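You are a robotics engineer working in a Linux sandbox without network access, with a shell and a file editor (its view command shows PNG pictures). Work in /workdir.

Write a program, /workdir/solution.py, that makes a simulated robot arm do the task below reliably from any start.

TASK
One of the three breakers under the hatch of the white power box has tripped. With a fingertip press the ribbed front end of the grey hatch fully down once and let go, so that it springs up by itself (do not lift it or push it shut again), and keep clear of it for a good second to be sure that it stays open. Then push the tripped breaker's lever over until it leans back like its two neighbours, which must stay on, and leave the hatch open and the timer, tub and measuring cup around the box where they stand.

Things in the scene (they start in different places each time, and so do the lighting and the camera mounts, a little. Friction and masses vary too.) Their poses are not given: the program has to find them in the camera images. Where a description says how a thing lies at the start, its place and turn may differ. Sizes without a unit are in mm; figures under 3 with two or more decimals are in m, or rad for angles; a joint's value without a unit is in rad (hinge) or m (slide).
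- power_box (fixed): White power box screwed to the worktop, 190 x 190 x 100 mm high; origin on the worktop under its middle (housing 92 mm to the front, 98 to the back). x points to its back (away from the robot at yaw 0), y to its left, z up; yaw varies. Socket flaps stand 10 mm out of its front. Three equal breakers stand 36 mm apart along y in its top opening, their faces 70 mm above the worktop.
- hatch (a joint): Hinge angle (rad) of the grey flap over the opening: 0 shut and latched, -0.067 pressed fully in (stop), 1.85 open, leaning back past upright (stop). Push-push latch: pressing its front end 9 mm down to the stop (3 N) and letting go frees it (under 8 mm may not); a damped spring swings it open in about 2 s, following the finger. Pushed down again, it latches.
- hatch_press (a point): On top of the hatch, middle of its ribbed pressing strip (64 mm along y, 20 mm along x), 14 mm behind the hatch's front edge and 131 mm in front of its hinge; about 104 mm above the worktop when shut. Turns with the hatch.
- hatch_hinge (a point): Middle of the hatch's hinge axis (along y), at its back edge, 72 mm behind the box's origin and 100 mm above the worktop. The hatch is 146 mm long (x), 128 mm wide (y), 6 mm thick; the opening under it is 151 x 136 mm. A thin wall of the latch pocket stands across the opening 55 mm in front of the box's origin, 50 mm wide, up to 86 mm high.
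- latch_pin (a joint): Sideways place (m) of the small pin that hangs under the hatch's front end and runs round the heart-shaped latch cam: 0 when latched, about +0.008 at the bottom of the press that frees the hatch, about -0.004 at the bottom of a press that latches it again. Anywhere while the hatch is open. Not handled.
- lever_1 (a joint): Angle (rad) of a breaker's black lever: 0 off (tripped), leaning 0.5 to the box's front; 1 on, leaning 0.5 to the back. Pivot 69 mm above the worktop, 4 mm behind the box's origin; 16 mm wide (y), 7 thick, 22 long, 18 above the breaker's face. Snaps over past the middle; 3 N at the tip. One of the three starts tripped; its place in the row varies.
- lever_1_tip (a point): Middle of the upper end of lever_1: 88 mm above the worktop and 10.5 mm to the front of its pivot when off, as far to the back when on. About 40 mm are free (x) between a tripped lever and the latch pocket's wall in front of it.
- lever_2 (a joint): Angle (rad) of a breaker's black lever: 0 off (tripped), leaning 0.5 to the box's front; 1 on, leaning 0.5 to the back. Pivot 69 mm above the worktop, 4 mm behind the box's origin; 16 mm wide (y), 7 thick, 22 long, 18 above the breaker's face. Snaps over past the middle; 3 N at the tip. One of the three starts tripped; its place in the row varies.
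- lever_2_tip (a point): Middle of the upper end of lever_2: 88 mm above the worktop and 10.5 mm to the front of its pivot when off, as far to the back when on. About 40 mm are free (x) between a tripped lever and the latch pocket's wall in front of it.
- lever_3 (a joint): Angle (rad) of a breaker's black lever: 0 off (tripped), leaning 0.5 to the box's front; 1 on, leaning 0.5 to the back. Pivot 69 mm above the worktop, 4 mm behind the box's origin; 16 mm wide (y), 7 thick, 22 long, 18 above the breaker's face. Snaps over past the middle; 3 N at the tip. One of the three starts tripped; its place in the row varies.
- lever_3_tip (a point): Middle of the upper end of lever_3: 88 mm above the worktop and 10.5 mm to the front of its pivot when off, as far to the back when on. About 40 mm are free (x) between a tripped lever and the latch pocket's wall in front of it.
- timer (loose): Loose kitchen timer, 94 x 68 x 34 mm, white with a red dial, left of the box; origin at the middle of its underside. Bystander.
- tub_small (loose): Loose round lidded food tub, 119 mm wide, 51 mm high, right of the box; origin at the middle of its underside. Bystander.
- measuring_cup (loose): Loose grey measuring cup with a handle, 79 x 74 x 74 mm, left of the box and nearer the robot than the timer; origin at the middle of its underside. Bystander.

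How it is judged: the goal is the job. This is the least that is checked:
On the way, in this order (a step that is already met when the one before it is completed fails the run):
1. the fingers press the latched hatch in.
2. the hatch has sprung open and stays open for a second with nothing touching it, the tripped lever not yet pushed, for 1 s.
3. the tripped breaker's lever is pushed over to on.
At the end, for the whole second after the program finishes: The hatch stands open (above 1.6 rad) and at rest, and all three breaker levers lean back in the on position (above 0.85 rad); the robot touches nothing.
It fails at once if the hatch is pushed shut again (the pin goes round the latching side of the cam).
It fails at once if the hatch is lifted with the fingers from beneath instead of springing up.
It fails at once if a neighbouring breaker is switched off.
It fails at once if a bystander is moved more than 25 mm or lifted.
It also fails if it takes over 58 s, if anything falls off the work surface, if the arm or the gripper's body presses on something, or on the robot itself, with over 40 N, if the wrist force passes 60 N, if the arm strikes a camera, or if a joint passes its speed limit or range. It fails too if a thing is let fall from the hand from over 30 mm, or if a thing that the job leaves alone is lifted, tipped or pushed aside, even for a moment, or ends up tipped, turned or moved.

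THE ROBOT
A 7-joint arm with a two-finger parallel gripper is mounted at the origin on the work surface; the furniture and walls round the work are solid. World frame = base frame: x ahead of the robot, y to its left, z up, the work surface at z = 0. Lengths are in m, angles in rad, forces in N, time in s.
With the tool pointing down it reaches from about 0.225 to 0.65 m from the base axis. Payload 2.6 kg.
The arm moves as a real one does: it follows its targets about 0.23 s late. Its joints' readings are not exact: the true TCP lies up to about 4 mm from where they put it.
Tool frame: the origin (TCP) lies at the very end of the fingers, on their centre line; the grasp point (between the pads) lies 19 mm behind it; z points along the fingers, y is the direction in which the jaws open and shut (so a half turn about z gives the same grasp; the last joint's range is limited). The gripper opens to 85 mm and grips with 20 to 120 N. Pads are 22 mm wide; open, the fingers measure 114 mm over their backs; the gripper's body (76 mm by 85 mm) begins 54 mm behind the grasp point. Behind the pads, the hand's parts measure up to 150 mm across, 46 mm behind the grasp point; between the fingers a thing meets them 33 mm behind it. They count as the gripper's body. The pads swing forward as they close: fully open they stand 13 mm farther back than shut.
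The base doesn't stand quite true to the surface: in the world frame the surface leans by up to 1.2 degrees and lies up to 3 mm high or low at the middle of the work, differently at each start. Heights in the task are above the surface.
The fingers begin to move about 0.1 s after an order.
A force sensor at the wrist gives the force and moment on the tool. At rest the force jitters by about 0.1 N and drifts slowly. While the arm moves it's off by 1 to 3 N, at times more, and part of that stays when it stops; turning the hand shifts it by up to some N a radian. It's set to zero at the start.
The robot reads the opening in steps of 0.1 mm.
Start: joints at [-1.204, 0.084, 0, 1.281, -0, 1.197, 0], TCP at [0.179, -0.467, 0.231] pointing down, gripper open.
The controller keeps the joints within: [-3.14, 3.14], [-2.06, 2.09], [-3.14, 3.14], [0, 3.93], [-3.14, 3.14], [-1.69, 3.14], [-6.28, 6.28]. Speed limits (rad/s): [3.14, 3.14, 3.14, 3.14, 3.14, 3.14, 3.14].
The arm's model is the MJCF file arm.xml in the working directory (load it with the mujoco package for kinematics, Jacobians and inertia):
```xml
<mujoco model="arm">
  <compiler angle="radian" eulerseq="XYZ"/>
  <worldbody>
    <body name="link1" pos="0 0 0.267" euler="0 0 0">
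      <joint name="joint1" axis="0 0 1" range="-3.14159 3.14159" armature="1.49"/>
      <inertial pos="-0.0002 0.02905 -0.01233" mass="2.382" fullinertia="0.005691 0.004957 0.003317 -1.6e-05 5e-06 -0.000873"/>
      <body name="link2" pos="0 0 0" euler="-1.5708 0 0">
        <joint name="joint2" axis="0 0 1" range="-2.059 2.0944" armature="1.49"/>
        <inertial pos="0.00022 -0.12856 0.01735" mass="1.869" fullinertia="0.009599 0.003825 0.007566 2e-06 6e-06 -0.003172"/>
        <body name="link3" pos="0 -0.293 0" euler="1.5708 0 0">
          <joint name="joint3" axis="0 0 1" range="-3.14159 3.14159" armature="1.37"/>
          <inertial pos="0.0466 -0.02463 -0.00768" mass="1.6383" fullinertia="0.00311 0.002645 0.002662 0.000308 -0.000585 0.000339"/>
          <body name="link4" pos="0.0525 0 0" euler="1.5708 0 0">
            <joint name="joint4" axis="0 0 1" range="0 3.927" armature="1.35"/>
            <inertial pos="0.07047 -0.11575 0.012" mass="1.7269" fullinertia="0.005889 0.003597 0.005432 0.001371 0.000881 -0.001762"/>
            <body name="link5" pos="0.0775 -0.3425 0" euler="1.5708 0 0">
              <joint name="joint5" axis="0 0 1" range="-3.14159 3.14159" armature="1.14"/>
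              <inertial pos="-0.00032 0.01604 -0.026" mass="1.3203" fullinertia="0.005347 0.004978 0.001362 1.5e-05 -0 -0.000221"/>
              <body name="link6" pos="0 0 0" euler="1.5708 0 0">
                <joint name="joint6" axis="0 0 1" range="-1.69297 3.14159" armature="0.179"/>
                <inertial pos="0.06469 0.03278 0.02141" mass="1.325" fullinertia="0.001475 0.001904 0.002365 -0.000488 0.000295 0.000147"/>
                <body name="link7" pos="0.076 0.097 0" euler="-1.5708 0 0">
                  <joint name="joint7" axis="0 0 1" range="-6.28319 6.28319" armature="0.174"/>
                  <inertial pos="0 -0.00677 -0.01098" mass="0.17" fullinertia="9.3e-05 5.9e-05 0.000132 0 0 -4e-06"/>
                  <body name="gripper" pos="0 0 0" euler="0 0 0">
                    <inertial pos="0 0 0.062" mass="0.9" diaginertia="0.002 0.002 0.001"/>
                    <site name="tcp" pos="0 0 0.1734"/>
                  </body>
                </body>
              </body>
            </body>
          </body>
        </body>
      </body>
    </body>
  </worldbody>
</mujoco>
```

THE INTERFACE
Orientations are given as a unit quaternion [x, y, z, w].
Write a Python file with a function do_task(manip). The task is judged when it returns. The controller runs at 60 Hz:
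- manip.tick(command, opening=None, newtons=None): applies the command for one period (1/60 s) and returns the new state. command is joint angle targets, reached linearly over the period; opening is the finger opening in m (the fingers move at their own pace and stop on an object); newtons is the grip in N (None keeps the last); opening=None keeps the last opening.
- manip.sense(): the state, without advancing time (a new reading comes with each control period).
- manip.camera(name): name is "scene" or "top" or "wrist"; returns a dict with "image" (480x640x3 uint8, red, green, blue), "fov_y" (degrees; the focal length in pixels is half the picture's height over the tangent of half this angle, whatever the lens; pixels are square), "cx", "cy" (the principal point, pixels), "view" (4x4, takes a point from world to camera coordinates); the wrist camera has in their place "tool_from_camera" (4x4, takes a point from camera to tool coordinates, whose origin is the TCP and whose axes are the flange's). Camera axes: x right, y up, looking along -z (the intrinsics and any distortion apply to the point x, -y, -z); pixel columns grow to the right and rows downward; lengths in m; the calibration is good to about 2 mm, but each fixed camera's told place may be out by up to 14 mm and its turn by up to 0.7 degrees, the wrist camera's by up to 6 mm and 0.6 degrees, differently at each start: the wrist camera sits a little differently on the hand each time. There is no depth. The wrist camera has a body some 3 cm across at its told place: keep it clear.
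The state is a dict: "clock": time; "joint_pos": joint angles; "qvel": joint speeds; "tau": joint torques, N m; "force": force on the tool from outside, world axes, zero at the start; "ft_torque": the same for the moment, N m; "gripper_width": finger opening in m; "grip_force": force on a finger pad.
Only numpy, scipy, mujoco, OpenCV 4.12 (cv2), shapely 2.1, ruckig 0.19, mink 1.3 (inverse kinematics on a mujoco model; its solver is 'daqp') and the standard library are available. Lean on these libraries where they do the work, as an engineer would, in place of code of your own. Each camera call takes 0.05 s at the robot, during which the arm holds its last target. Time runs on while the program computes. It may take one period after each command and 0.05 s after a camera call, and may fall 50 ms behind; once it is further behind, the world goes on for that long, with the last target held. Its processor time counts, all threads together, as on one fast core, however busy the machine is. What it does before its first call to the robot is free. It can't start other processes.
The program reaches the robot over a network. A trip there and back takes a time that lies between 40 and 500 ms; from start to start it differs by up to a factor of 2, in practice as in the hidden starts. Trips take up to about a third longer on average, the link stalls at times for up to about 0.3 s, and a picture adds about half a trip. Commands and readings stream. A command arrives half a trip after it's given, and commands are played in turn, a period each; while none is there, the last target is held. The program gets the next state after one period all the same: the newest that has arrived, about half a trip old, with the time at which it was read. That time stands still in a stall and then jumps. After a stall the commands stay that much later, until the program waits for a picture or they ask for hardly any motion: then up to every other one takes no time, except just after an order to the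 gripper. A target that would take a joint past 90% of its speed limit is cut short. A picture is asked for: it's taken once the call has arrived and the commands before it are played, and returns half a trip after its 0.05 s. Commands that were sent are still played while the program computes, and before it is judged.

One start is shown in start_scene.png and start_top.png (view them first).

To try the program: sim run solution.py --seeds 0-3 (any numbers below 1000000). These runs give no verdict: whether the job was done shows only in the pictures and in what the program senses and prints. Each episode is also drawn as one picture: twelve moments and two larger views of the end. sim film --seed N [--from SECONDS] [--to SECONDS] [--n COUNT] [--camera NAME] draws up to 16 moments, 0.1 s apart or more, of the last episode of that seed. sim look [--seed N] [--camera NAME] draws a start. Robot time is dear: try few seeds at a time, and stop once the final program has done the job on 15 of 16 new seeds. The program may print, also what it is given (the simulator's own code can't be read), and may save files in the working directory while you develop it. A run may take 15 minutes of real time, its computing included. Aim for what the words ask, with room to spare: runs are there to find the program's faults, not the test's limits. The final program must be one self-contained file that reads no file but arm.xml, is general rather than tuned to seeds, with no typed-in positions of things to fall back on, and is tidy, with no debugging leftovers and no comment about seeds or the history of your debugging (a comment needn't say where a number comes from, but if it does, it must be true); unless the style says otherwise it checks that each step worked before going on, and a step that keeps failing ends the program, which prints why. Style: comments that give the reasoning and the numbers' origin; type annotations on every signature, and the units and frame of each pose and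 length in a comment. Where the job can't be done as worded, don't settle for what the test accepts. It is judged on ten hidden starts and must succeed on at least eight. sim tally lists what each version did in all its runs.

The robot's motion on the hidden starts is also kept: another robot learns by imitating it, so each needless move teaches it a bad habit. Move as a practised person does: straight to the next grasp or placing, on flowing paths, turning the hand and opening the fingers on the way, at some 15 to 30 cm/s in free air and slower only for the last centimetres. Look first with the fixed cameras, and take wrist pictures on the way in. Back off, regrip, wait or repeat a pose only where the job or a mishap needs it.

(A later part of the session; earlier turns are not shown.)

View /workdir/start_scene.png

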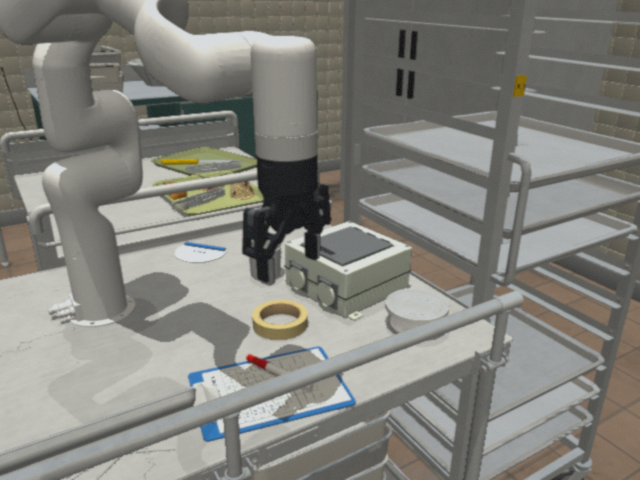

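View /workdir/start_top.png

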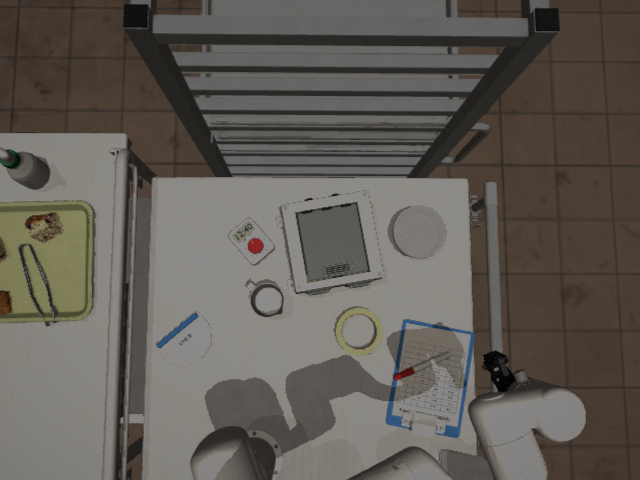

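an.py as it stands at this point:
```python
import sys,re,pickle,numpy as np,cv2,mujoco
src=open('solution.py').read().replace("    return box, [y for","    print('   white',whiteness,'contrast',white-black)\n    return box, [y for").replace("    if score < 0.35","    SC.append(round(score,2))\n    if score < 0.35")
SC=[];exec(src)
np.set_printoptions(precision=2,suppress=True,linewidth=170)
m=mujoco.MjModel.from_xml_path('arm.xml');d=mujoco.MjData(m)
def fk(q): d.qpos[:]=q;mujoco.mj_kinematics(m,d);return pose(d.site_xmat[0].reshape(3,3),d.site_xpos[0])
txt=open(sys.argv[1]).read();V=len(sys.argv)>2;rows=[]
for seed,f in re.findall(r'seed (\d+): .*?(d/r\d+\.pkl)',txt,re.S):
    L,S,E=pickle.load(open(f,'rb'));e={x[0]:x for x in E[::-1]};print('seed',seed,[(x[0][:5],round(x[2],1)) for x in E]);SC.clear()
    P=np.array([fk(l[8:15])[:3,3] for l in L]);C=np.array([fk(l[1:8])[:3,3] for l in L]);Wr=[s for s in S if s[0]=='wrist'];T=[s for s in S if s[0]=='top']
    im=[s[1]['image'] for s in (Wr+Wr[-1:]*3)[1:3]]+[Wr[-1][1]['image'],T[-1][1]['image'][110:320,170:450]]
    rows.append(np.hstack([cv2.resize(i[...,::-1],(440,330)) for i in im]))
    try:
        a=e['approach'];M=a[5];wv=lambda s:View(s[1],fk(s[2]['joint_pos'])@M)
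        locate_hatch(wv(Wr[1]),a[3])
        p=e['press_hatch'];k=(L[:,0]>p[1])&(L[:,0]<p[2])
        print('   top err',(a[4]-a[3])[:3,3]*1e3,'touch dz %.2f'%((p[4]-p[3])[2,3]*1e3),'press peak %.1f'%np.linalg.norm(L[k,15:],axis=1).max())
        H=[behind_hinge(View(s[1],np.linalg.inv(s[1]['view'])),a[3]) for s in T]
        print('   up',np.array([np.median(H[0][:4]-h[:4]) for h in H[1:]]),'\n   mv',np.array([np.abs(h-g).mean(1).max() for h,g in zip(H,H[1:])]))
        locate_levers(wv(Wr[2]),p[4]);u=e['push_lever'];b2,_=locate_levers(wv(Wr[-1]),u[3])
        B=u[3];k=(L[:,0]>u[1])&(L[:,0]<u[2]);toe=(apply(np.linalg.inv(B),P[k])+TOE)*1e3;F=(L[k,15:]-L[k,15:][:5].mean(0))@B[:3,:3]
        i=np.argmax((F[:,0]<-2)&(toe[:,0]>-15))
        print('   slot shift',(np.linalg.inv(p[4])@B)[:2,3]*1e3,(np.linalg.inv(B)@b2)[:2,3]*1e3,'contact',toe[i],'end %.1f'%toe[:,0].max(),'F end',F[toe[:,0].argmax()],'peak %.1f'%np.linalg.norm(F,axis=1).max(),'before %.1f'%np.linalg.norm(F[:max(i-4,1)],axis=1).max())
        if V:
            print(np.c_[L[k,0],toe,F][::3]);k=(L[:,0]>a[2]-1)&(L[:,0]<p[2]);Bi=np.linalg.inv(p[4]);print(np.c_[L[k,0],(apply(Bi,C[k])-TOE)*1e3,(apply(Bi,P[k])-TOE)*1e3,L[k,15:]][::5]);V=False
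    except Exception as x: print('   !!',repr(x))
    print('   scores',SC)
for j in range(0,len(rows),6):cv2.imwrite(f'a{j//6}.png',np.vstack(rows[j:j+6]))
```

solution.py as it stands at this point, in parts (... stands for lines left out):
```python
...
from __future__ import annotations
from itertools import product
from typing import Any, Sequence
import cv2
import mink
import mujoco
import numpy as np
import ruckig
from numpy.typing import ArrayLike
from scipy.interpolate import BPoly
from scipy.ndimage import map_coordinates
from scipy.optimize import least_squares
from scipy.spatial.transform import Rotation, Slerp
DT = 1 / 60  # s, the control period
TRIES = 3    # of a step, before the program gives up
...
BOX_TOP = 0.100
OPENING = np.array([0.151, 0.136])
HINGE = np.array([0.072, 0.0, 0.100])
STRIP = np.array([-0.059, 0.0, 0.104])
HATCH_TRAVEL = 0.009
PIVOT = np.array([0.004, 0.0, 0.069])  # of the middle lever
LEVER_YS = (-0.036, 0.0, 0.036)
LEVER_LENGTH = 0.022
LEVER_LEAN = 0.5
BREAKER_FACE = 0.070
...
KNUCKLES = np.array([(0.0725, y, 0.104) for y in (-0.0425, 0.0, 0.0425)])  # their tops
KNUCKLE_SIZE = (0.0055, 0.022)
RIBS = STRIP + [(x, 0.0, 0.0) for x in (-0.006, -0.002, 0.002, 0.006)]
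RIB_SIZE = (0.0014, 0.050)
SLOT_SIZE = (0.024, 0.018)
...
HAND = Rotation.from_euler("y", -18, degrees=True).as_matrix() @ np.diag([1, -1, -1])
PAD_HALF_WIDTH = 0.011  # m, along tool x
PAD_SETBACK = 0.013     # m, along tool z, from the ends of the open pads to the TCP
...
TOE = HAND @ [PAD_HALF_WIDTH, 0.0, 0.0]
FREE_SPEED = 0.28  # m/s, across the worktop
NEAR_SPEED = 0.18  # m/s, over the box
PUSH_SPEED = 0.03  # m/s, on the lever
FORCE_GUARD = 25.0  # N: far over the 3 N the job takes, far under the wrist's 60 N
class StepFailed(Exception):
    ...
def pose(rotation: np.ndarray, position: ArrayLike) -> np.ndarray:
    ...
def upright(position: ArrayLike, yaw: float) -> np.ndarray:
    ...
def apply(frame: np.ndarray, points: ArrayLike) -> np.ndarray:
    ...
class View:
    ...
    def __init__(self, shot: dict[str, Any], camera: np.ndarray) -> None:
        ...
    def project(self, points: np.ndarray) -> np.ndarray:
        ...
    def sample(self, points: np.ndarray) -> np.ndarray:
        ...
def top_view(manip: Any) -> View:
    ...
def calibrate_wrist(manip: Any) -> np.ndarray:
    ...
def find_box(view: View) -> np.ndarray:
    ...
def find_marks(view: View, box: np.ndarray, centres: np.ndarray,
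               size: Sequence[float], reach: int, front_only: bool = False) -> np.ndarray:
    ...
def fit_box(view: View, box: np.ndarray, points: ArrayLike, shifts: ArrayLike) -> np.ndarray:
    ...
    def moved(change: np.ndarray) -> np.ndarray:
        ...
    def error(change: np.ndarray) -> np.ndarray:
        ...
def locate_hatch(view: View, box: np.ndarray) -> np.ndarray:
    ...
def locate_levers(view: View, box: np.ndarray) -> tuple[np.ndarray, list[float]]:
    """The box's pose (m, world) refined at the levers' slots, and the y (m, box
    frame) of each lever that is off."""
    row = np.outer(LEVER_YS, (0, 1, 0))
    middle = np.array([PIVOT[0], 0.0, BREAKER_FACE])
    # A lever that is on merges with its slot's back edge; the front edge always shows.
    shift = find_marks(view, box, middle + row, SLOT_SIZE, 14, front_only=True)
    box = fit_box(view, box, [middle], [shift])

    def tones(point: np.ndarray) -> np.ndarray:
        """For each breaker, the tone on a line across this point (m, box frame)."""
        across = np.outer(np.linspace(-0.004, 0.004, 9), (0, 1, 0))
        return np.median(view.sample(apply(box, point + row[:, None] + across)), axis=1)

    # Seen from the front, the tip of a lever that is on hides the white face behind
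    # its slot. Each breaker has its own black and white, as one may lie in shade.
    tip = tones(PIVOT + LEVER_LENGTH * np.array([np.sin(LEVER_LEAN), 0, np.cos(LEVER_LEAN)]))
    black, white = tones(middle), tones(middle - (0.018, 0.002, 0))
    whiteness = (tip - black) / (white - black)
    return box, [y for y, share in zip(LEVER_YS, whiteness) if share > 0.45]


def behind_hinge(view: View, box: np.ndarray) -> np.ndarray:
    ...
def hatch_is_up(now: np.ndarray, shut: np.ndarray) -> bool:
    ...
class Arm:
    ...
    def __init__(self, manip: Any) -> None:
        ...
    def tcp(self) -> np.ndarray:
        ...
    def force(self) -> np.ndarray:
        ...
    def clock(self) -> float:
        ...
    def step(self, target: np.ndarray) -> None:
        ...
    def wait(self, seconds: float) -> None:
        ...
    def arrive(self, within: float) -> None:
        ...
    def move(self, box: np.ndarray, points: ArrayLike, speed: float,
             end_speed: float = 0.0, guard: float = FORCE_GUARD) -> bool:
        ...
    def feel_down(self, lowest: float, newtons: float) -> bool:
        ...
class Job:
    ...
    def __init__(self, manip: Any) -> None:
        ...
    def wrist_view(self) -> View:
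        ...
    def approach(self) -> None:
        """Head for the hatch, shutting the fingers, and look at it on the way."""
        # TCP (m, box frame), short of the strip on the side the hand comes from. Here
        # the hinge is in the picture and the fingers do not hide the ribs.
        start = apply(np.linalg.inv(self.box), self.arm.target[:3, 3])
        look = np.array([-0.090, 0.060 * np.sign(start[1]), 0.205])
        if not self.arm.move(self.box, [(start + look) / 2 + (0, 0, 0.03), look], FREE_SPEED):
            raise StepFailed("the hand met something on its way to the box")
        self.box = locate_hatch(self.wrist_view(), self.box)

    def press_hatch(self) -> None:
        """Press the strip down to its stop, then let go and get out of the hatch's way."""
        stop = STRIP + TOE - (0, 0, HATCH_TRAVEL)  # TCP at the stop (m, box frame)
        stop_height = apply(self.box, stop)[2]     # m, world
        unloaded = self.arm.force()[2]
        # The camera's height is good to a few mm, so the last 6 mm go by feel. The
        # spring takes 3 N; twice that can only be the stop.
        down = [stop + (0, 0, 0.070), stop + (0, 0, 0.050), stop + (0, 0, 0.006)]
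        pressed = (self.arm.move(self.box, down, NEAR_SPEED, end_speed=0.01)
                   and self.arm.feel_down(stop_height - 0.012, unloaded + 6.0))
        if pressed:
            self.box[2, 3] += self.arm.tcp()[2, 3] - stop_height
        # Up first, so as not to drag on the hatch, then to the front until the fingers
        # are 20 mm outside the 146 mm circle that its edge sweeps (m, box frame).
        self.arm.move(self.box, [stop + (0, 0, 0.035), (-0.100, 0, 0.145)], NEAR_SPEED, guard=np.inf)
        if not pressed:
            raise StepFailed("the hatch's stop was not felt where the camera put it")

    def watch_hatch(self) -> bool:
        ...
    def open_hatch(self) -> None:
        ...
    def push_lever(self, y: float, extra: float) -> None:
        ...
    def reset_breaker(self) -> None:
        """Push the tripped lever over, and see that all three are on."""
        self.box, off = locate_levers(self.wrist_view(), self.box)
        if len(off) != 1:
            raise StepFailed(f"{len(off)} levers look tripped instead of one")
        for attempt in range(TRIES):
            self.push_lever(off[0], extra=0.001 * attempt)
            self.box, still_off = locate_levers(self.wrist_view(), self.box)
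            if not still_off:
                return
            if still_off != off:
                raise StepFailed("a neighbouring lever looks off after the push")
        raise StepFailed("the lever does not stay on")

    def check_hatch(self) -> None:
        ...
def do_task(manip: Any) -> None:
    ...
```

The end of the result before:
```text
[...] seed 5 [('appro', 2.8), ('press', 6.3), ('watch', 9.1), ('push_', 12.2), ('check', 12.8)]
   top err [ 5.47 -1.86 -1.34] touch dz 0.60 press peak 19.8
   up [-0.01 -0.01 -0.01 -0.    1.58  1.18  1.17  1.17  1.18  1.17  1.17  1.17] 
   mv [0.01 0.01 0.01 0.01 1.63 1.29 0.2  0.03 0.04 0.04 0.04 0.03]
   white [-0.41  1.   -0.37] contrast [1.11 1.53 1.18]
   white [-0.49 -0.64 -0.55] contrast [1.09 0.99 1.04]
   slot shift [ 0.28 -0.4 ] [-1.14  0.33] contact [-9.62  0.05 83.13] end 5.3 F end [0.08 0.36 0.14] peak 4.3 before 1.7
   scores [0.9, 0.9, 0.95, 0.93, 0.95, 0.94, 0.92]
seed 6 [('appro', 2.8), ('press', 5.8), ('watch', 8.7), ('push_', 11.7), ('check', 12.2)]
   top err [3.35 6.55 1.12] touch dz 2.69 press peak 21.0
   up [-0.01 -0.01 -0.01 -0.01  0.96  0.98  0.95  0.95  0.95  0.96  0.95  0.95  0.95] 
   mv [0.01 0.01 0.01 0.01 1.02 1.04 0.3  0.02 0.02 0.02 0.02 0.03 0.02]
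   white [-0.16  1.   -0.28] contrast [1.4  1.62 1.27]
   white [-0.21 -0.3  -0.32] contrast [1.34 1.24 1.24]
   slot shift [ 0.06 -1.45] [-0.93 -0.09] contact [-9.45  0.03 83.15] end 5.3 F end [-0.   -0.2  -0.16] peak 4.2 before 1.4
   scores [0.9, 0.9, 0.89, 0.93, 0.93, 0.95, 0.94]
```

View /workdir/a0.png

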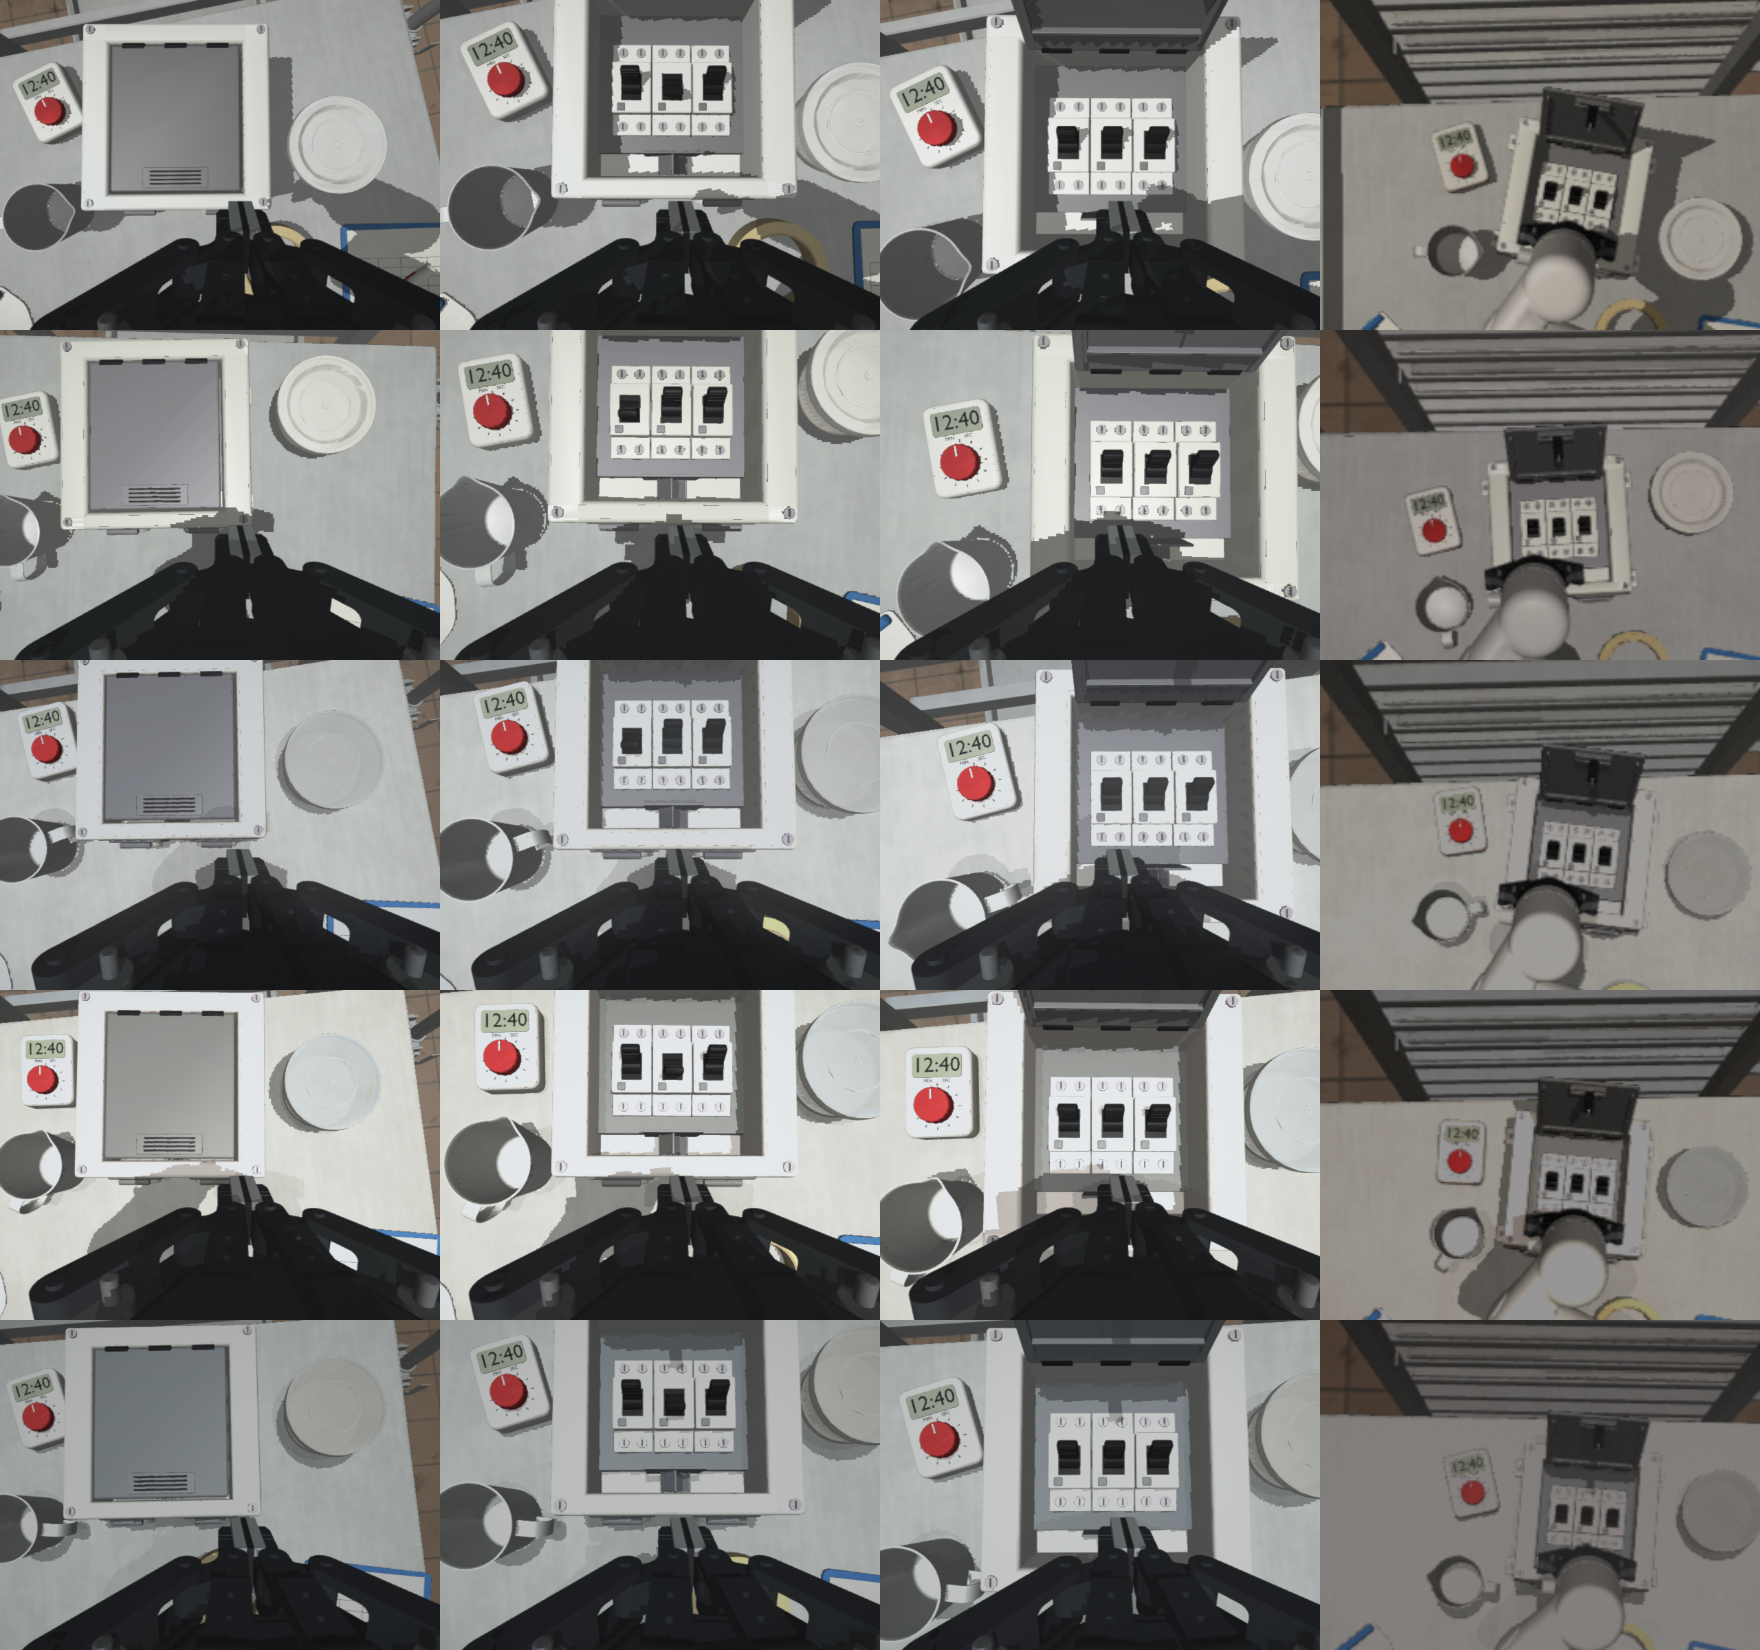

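```bash
cd /workdir; head -5 ed.py > ed2.py; cat >> ed2.py <<'E'
r("[-0.090, 0.060 * np.sign(start[1]), 0.205]","[-0.082, 0.060 * np.sign(start[1]), 0.210]")
r('''    black, white = tones(middle), tones(middle - (0.018, 0.002, 0))
''','''    black = np.minimum(tones(middle), tones(middle - (0.009, 0, 0)))  # one may glint
    white = tones(middle - (0.018, 0.002, 0))
''')
open('solution.py','w').write(s)
E
python ed2.py; python - <<'E'
import re,pickle,numpy as np
np.set_printoptions(precision=1,suppress=True,linewidth=200)
for f in re.findall(r'd/r\d+\.pkl',open('o2.txt').read()):
    L,S,E=pickle.load(open(f,'rb'));p=E[1];F=L[(L[:,0]>p[1])&(L[:,0]<p[2]+1),17];F=F-F[0]
    i=70+np.argmax(F[70:]>1.8);j=F.argmax();print(F[i-2:i+12],F[j:j+40:2])
E
sed -e 's/unloaded + 6.0))/unloaded + THR.pop(0)))/' -e 's/extra=0.001 \* attempt/extra=(-0.011,0.001,0.002)[attempt]/' -e 's/^TRIES = 3/THR=[1.3,6,6];TRIES = 3/' solution.py | cat - tail.py > fault.py; sim run fault.py --seeds 7 | tee o3.txt; python an.py o3.txt; sim film --seed 6 --from 5.2 --to 12.2 --n 16 --camera wrist
```

```bash
cd /workdir; cp pics/$(ls -t pics | grep part | head -1) m.png
```

View /workdir/m.png

```text
[0.3 1.7 2.5 2.3 2.6 2.3 2.5 2.4 2.3 2.4 2.5 2.4 2.7 2.4] [17.4 16.7 14.6  8.3  2.   1.3  1.3  1.   2.   1.2  1.1  0.5  1.   0.9  1.5  1.3  1.7  1.2  0.6 -0.2]
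[1.2 1.7 2.1 2.  2.1 2.2 2.  1.7 2.  2.1 1.8 2.2 2.1 1.9] [17.1 16.7 13.4  7.9  0.7  1.3  0.2  1.3  0.3  0.6  0.6  0.8 -0.   0.1  0.   0.4  0.2  0.8  1.1  0.1]
[-1.3 -1.3  1.8  1.6  1.7  1.3  1.3  1.3  1.1  1.3  1.7  1.7  1.7  1.9] [14.6 13.8 11.9  7.6  1.3  0.2  0.6  0.6  0.7  1.1  1.6  1.1  0.9  1.6  0.8 -0.1  0.8  0.2 -0.  -0.6]
[-0.4 -0.1  1.9  2.1  2.5  2.   2.2  2.2  2.1  2.1  2.   2.1  1.9  1.8] [15.5 15.3 11.1  7.   1.3  1.4  1.2  1.2  0.8  0.6  0.3  0.   1.  -0.3  0.3  1.   0.7  0.5  0.1 -0.4]
[-0.8  0.2  1.9  1.5  2.   2.   1.6  2.2  1.5  1.9  1.8  1.9  1.9  1.7] [15.9 15.3 12.5  8.6  0.9  0.7  0.4  1.   0.9  1.3  1.1  0.8  0.9  1.6  1.2  0.6  1.8  1.   0.  -0. ]
seed 7: ran (27.07 s, 0.49 s of it while the program computed)
  peaks (forces smoothed over 0.04 s; joint_speed as a share of its limit): {'wrist_N': 20.18, 'joint_speed': 0.22}
  printed:
    Done: the hatch stands open and all three breakers are on.
    d/r215357393.pkl
seed 7 drawn, picture: /workdir/pics/film_12_7.png
1 run
seed 7 [('appro', 3.2), ('press', 5.5), ('watch', 11.9), ('press', 16.6), ('watch', 19.1), ('push_', 22.0), ('push_', 25.1), ('check', 25.7)]
   top err [-2.92 -0.92  2.02] touch dz 9.04 press peak 3.2
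   up [0.01 0.01 0.01 0.01 0.01 0.01 0.01 0.01 0.01 0.01 0.01 0.01 0.01 0.01 0.01 0.01 0.01 0.01 0.01 0.01 0.01 0.01 0.01 0.01 0.01 0.01 0.01 0.01 1.57 1.28 1.28 1.28 1.27
 1.28 1.28] 
   mv [0.02 0.01 0.01 0.01 0.01 0.01 0.01 0.01 0.01 0.01 0.01 0.01 0.01 0.01 0.01 0.01 0.01 0.01 0.01 0.01 0.01 0.01 0.01 0.01 0.01 0.01 0.01 0.01 1.59 1.14 0.04 0.05 0.05
 0.05 0.04]
   !! StepFailed("the wrist camera does not show the box's black marks")
   scores [0.91, 0.95, 0.83, 0.94, 0.94, 0.12]
picture: /workdir/pics/part_1_6.png
```

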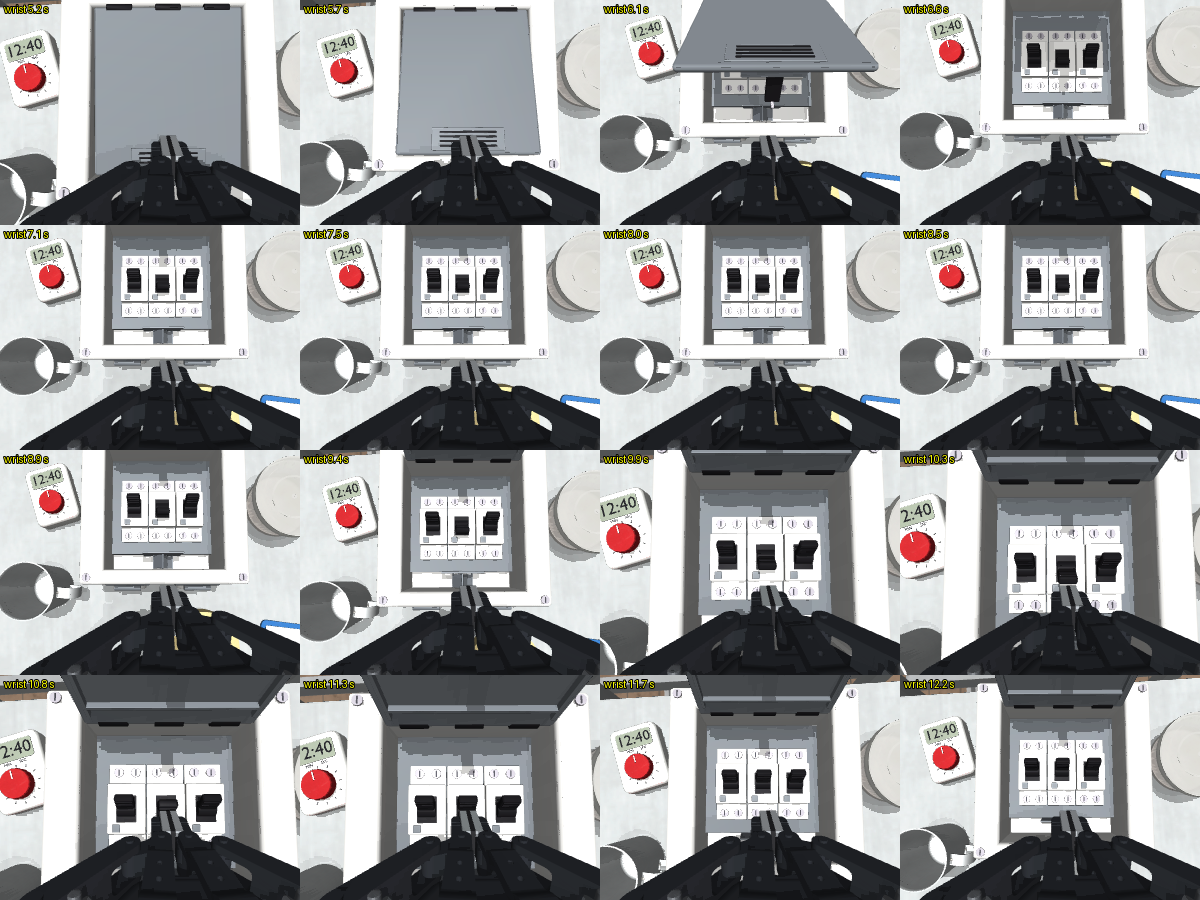

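```bash
cd /workdir; cat > ends.py <<'E'
import sys,re,cv2,numpy as np
I=[cv2.resize(cv2.imread(f)[675:],(900,338)) for f in re.findall(r'picture: (\S+)',open(sys.argv[1]).read())]
cv2.imwrite('m.png',np.vstack([np.hstack(I[k:k+2]) for k in range(0,8,2)]))
E
sim run solution.py --seeds 100-107 | tee f1.txt | grep -v drawn; python ends.py f1.txt
```

View /workdir/m.png

```text
seed 100: ran (13.66 s, 0.3 s of it while the program computed)
  peaks (forces smoothed over 0.04 s; joint_speed as a share of its limit): {'wrist_N': 20.98, 'joint_speed': 0.22}
  printed:
    Done: the hatch stands open and all three breakers are on.
seed 101: ran (13.91 s, 0.32 s of it while the program computed)
  peaks (forces smoothed over 0.04 s; joint_speed as a share of its limit): {'wrist_N': 17.9, 'joint_speed': 0.18}
  printed:
    Done: the hatch stands open and all three breakers are on.
seed 102: ran (13.58 s, 0.31 s of it while the program computed)
  peaks (forces smoothed over 0.04 s; joint_speed as a share of its limit): {'wrist_N': 19.2, 'joint_speed': 0.19}
  printed:
    Done: the hatch stands open and all three breakers are on.
seed 103: ran (14.07 s, 0.3 s of it while the program computed)
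  peaks (forces smoothed over 0.04 s; joint_speed as a share of its limit): {'wrist_N': 19.24, 'joint_speed': 0.23}
  printed:
    Done: the hatch stands open and all three breakers are on.
seed 104: ran (13.45 s, 0.29 s of it while the program computed)
  peaks (forces smoothed over 0.04 s; joint_speed as a share of its limit): {'wrist_N': 19.24, 'joint_speed': 0.23}
  printed:
    Done: the hatch stands open and all three breakers are on.
seed 105: ran (14.32 s, 0.29 s of it while the program computed)
  peaks (forces smoothed over 0.04 s; joint_speed as a share of its limit): {'wrist_N': 20.84, 'joint_speed': 0.22}
  printed:
    Done: the hatch stands open and all three breakers are on.
seed 106: ran (13.97 s, 0.28 s of it while the program computed)
  peaks (forces smoothed over 0.04 s; joint_speed as a share of its limit): {'wrist_N': 17.92, 'joint_speed': 0.23}
  printed:
    Done: the hatch stands open and all three breakers are on.
seed 107: ran (13.71 s, 0.3 s of it while the program computed)
  peaks (forces smoothed over 0.04 s; joint_speed as a share of its limit): {'wrist_N': 19.67, 'joint_speed': 0.27}
  printed:
    Done: the hatch stands open and all three breakers are on.
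8 run
```

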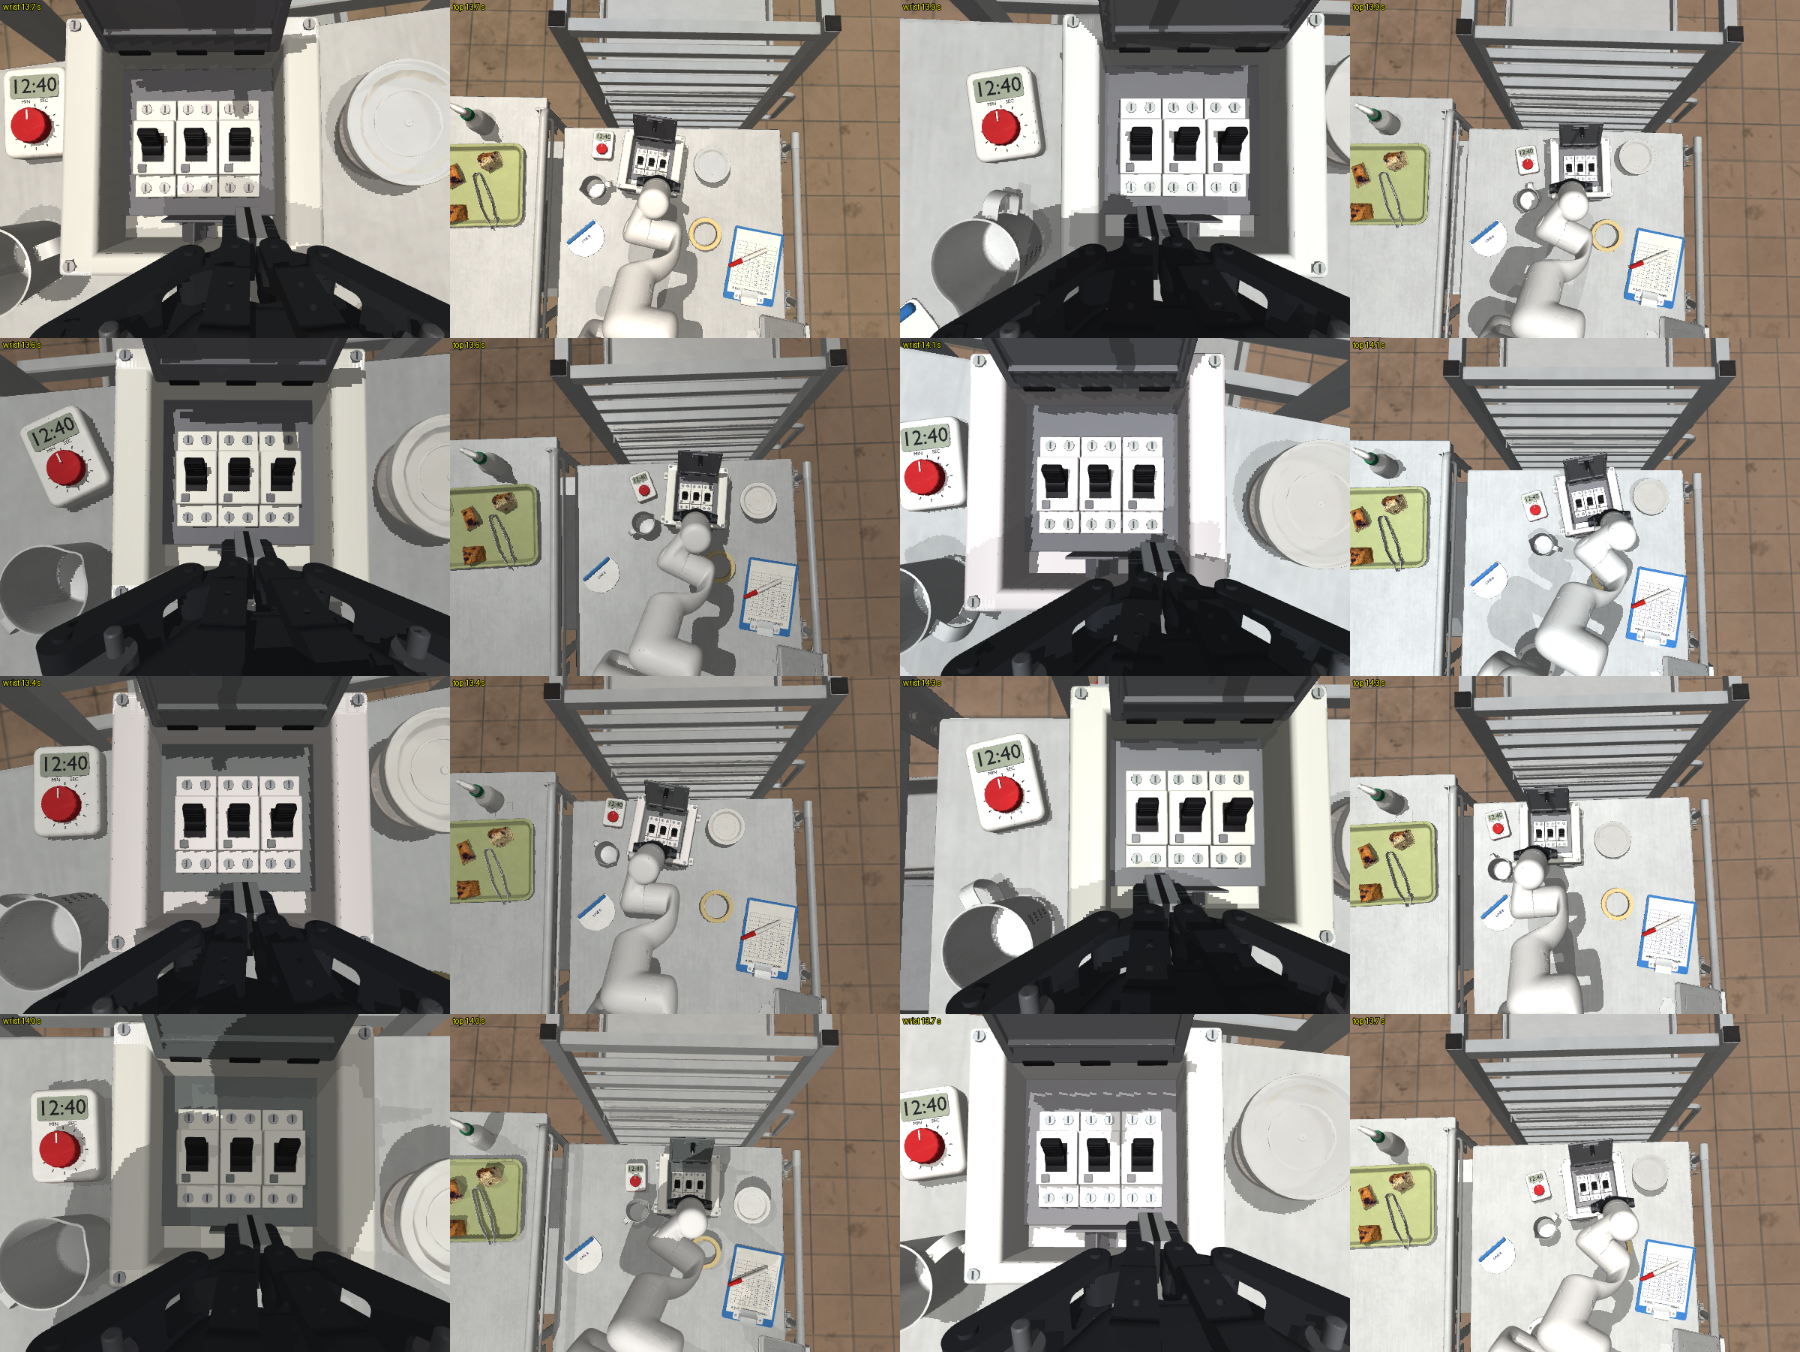

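```bash
cd /workdir; sim run solution.py --seeds 108-115 | tee f2.txt | grep -v drawn; python ends.py f2.txt; sim tally
```

View /workdir/m.png

```text
seed 108: ran (13.95 s, 0.31 s of it while the program computed)
  peaks (forces smoothed over 0.04 s; joint_speed as a share of its limit): {'wrist_N': 19.6, 'joint_speed': 0.2}
  printed:
    Done: the hatch stands open and all three breakers are on.
seed 109: ran (14.78 s, 0.32 s of it while the program computed)
  peaks (forces smoothed over 0.04 s; joint_speed as a share of its limit): {'wrist_N': 20.7, 'joint_speed': 0.22}
  printed:
    Done: the hatch stands open and all three breakers are on.
seed 110: ran (14.17 s, 0.3 s of it while the program computed)
  peaks (forces smoothed over 0.04 s; joint_speed as a share of its limit): {'wrist_N': 17.52, 'joint_speed': 0.2}
  printed:
    Done: the hatch stands open and all three breakers are on.
seed 111: ran (13.83 s, 0.31 s of it while the program computed)
  peaks (forces smoothed over 0.04 s; joint_speed as a share of its limit): {'wrist_N': 18.59, 'joint_speed': 0.26}
  printed:
    Done: the hatch stands open and all three breakers are on.
seed 112: ran (14.73 s, 0.3 s of it while the program computed)
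  peaks (forces smoothed over 0.04 s; joint_speed as a share of its limit): {'wrist_N': 19.19, 'joint_speed': 0.25}
  printed:
    Done: the hatch stands open and all three breakers are on.
seed 113: ran (13.69 s, 0.28 s of it while the program computed)
  peaks (forces smoothed over 0.04 s; joint_speed as a share of its limit): {'wrist_N': 18.79, 'joint_speed': 0.18}
  printed:
    Done: the hatch stands open and all three breakers are on.
seed 114: ran (13.96 s, 0.29 s of it while the program computed)
  peaks (forces smoothed over 0.04 s; joint_speed as a share of its limit): {'wrist_N': 15.24, 'joint_speed': 0.27}
  printed:
    Done: the hatch stands open and all three breakers are on.
seed 115: ran (13.89 s, 0.28 s of it while the program computed)
  peaks (forces smoothed over 0.04 s; joint_speed as a share of its limit): {'wrist_N': 18.35, 'joint_speed': 0.19}
  printed:
    Done: the hatch stands open and all three breakers are on.
8 run
version 1, probe.py: 2 runs, on seeds 0-1; peak wrist force 0 N, highest fall 0 mm, largest shift of a thing to be left alone 0 mm
version 2, probe.py: 1 runs, on seeds 0; peak wrist force 21 N, highest fall 0 mm, largest shift of a thing to be left alone 0 mm
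version 3, dbg.py: 3 runs, on seeds 1-3; peak wrist force 53 N, highest fall 0 mm, largest shift of a thing to be left alone 0 mm
version 4, dbg.py: 5 runs, on seeds 2-6; peak wrist force 21 N, highest fall 0 mm, largest shift of a thing to be left alone 0 mm
version 5, fault.py: 1 runs, on seeds 7; peak wrist force 20 N, highest fall 0 mm, largest shift of a thing to be left alone 0 mm
version 6, solution.py as it stands: 16 runs, on seeds 100-115; peak wrist force 21 N, highest fall 0 mm, largest shift of a thing to be left alone 0 mm
```

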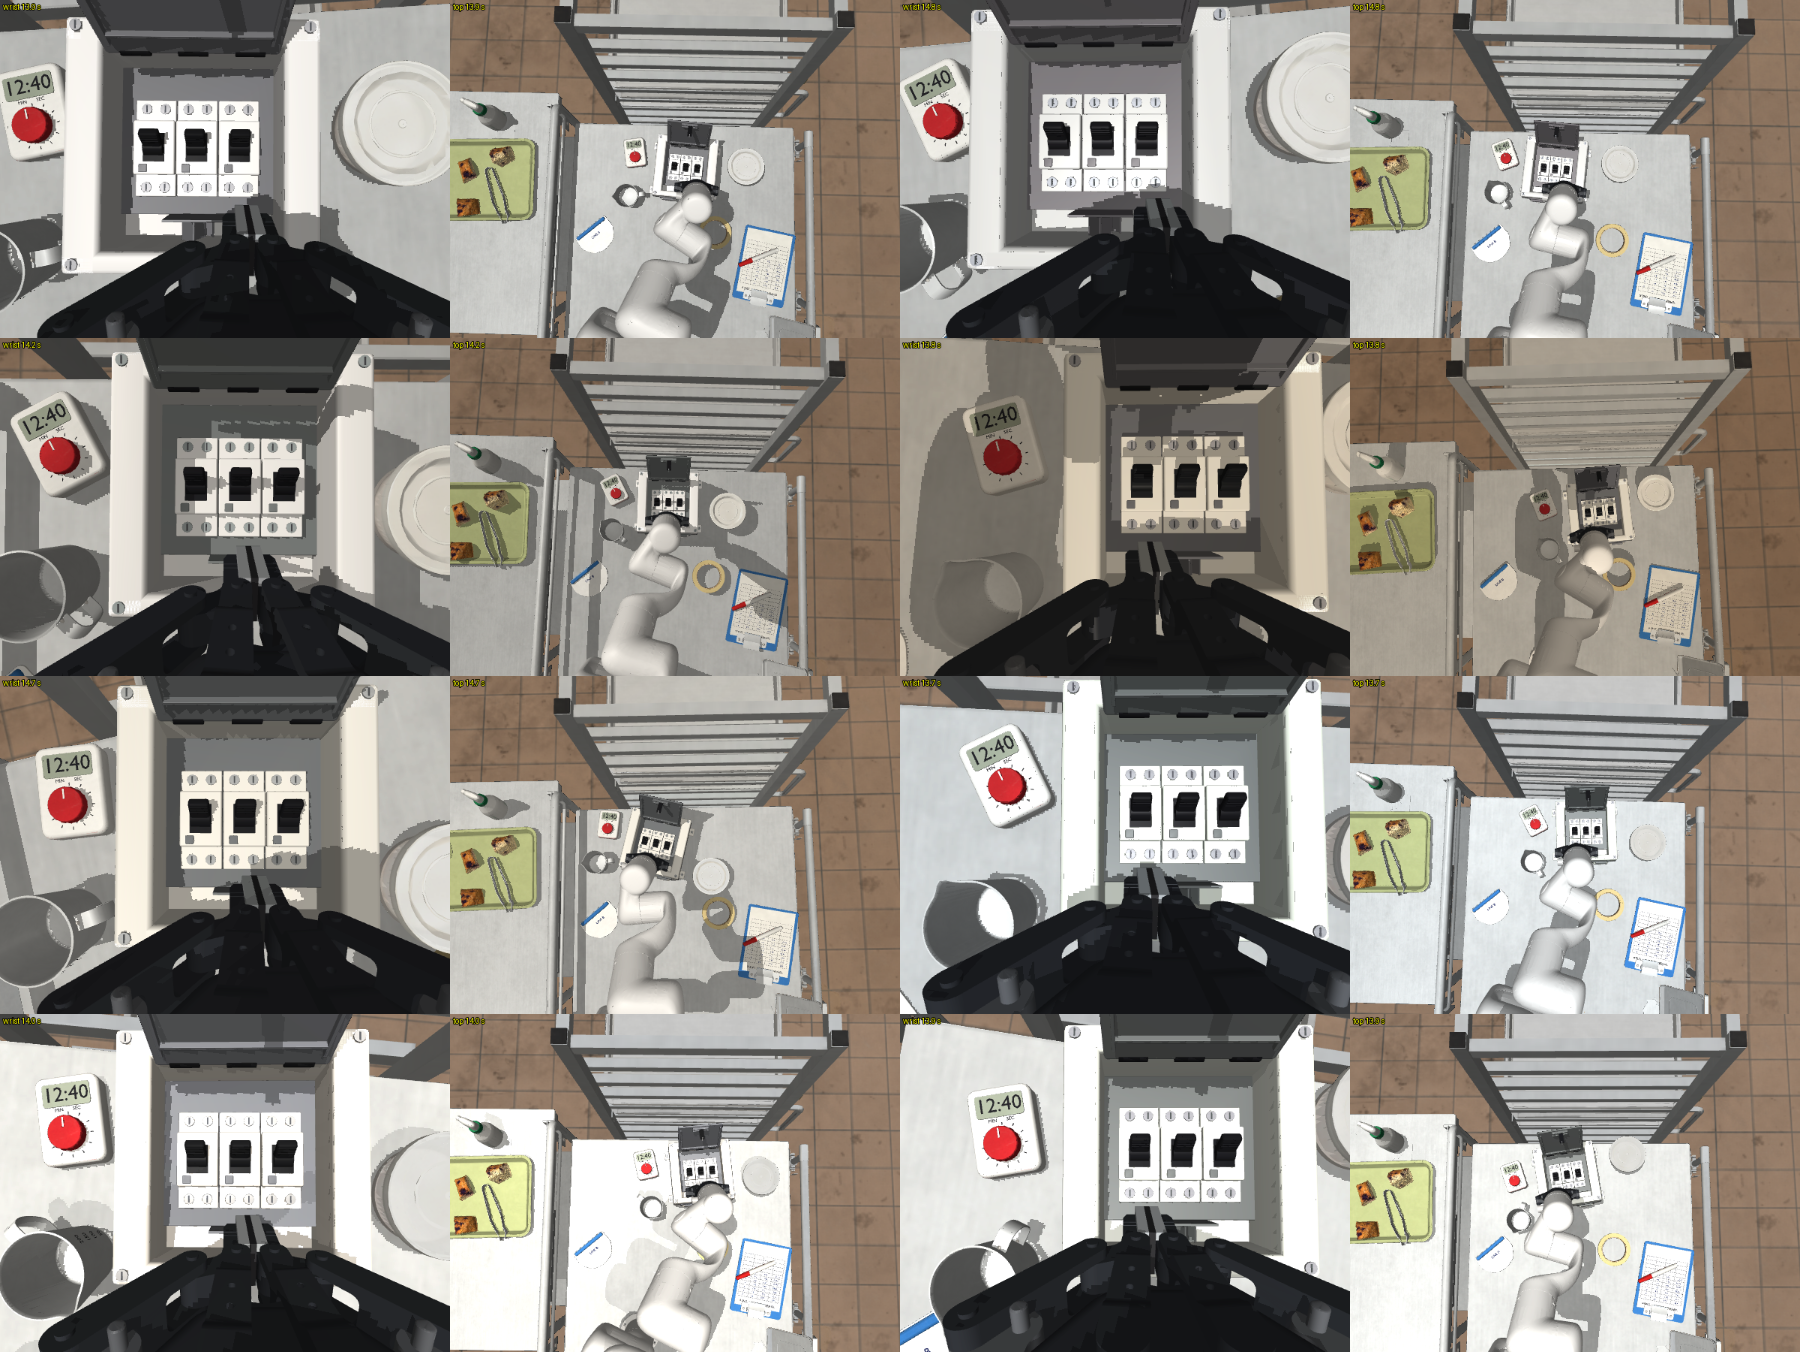

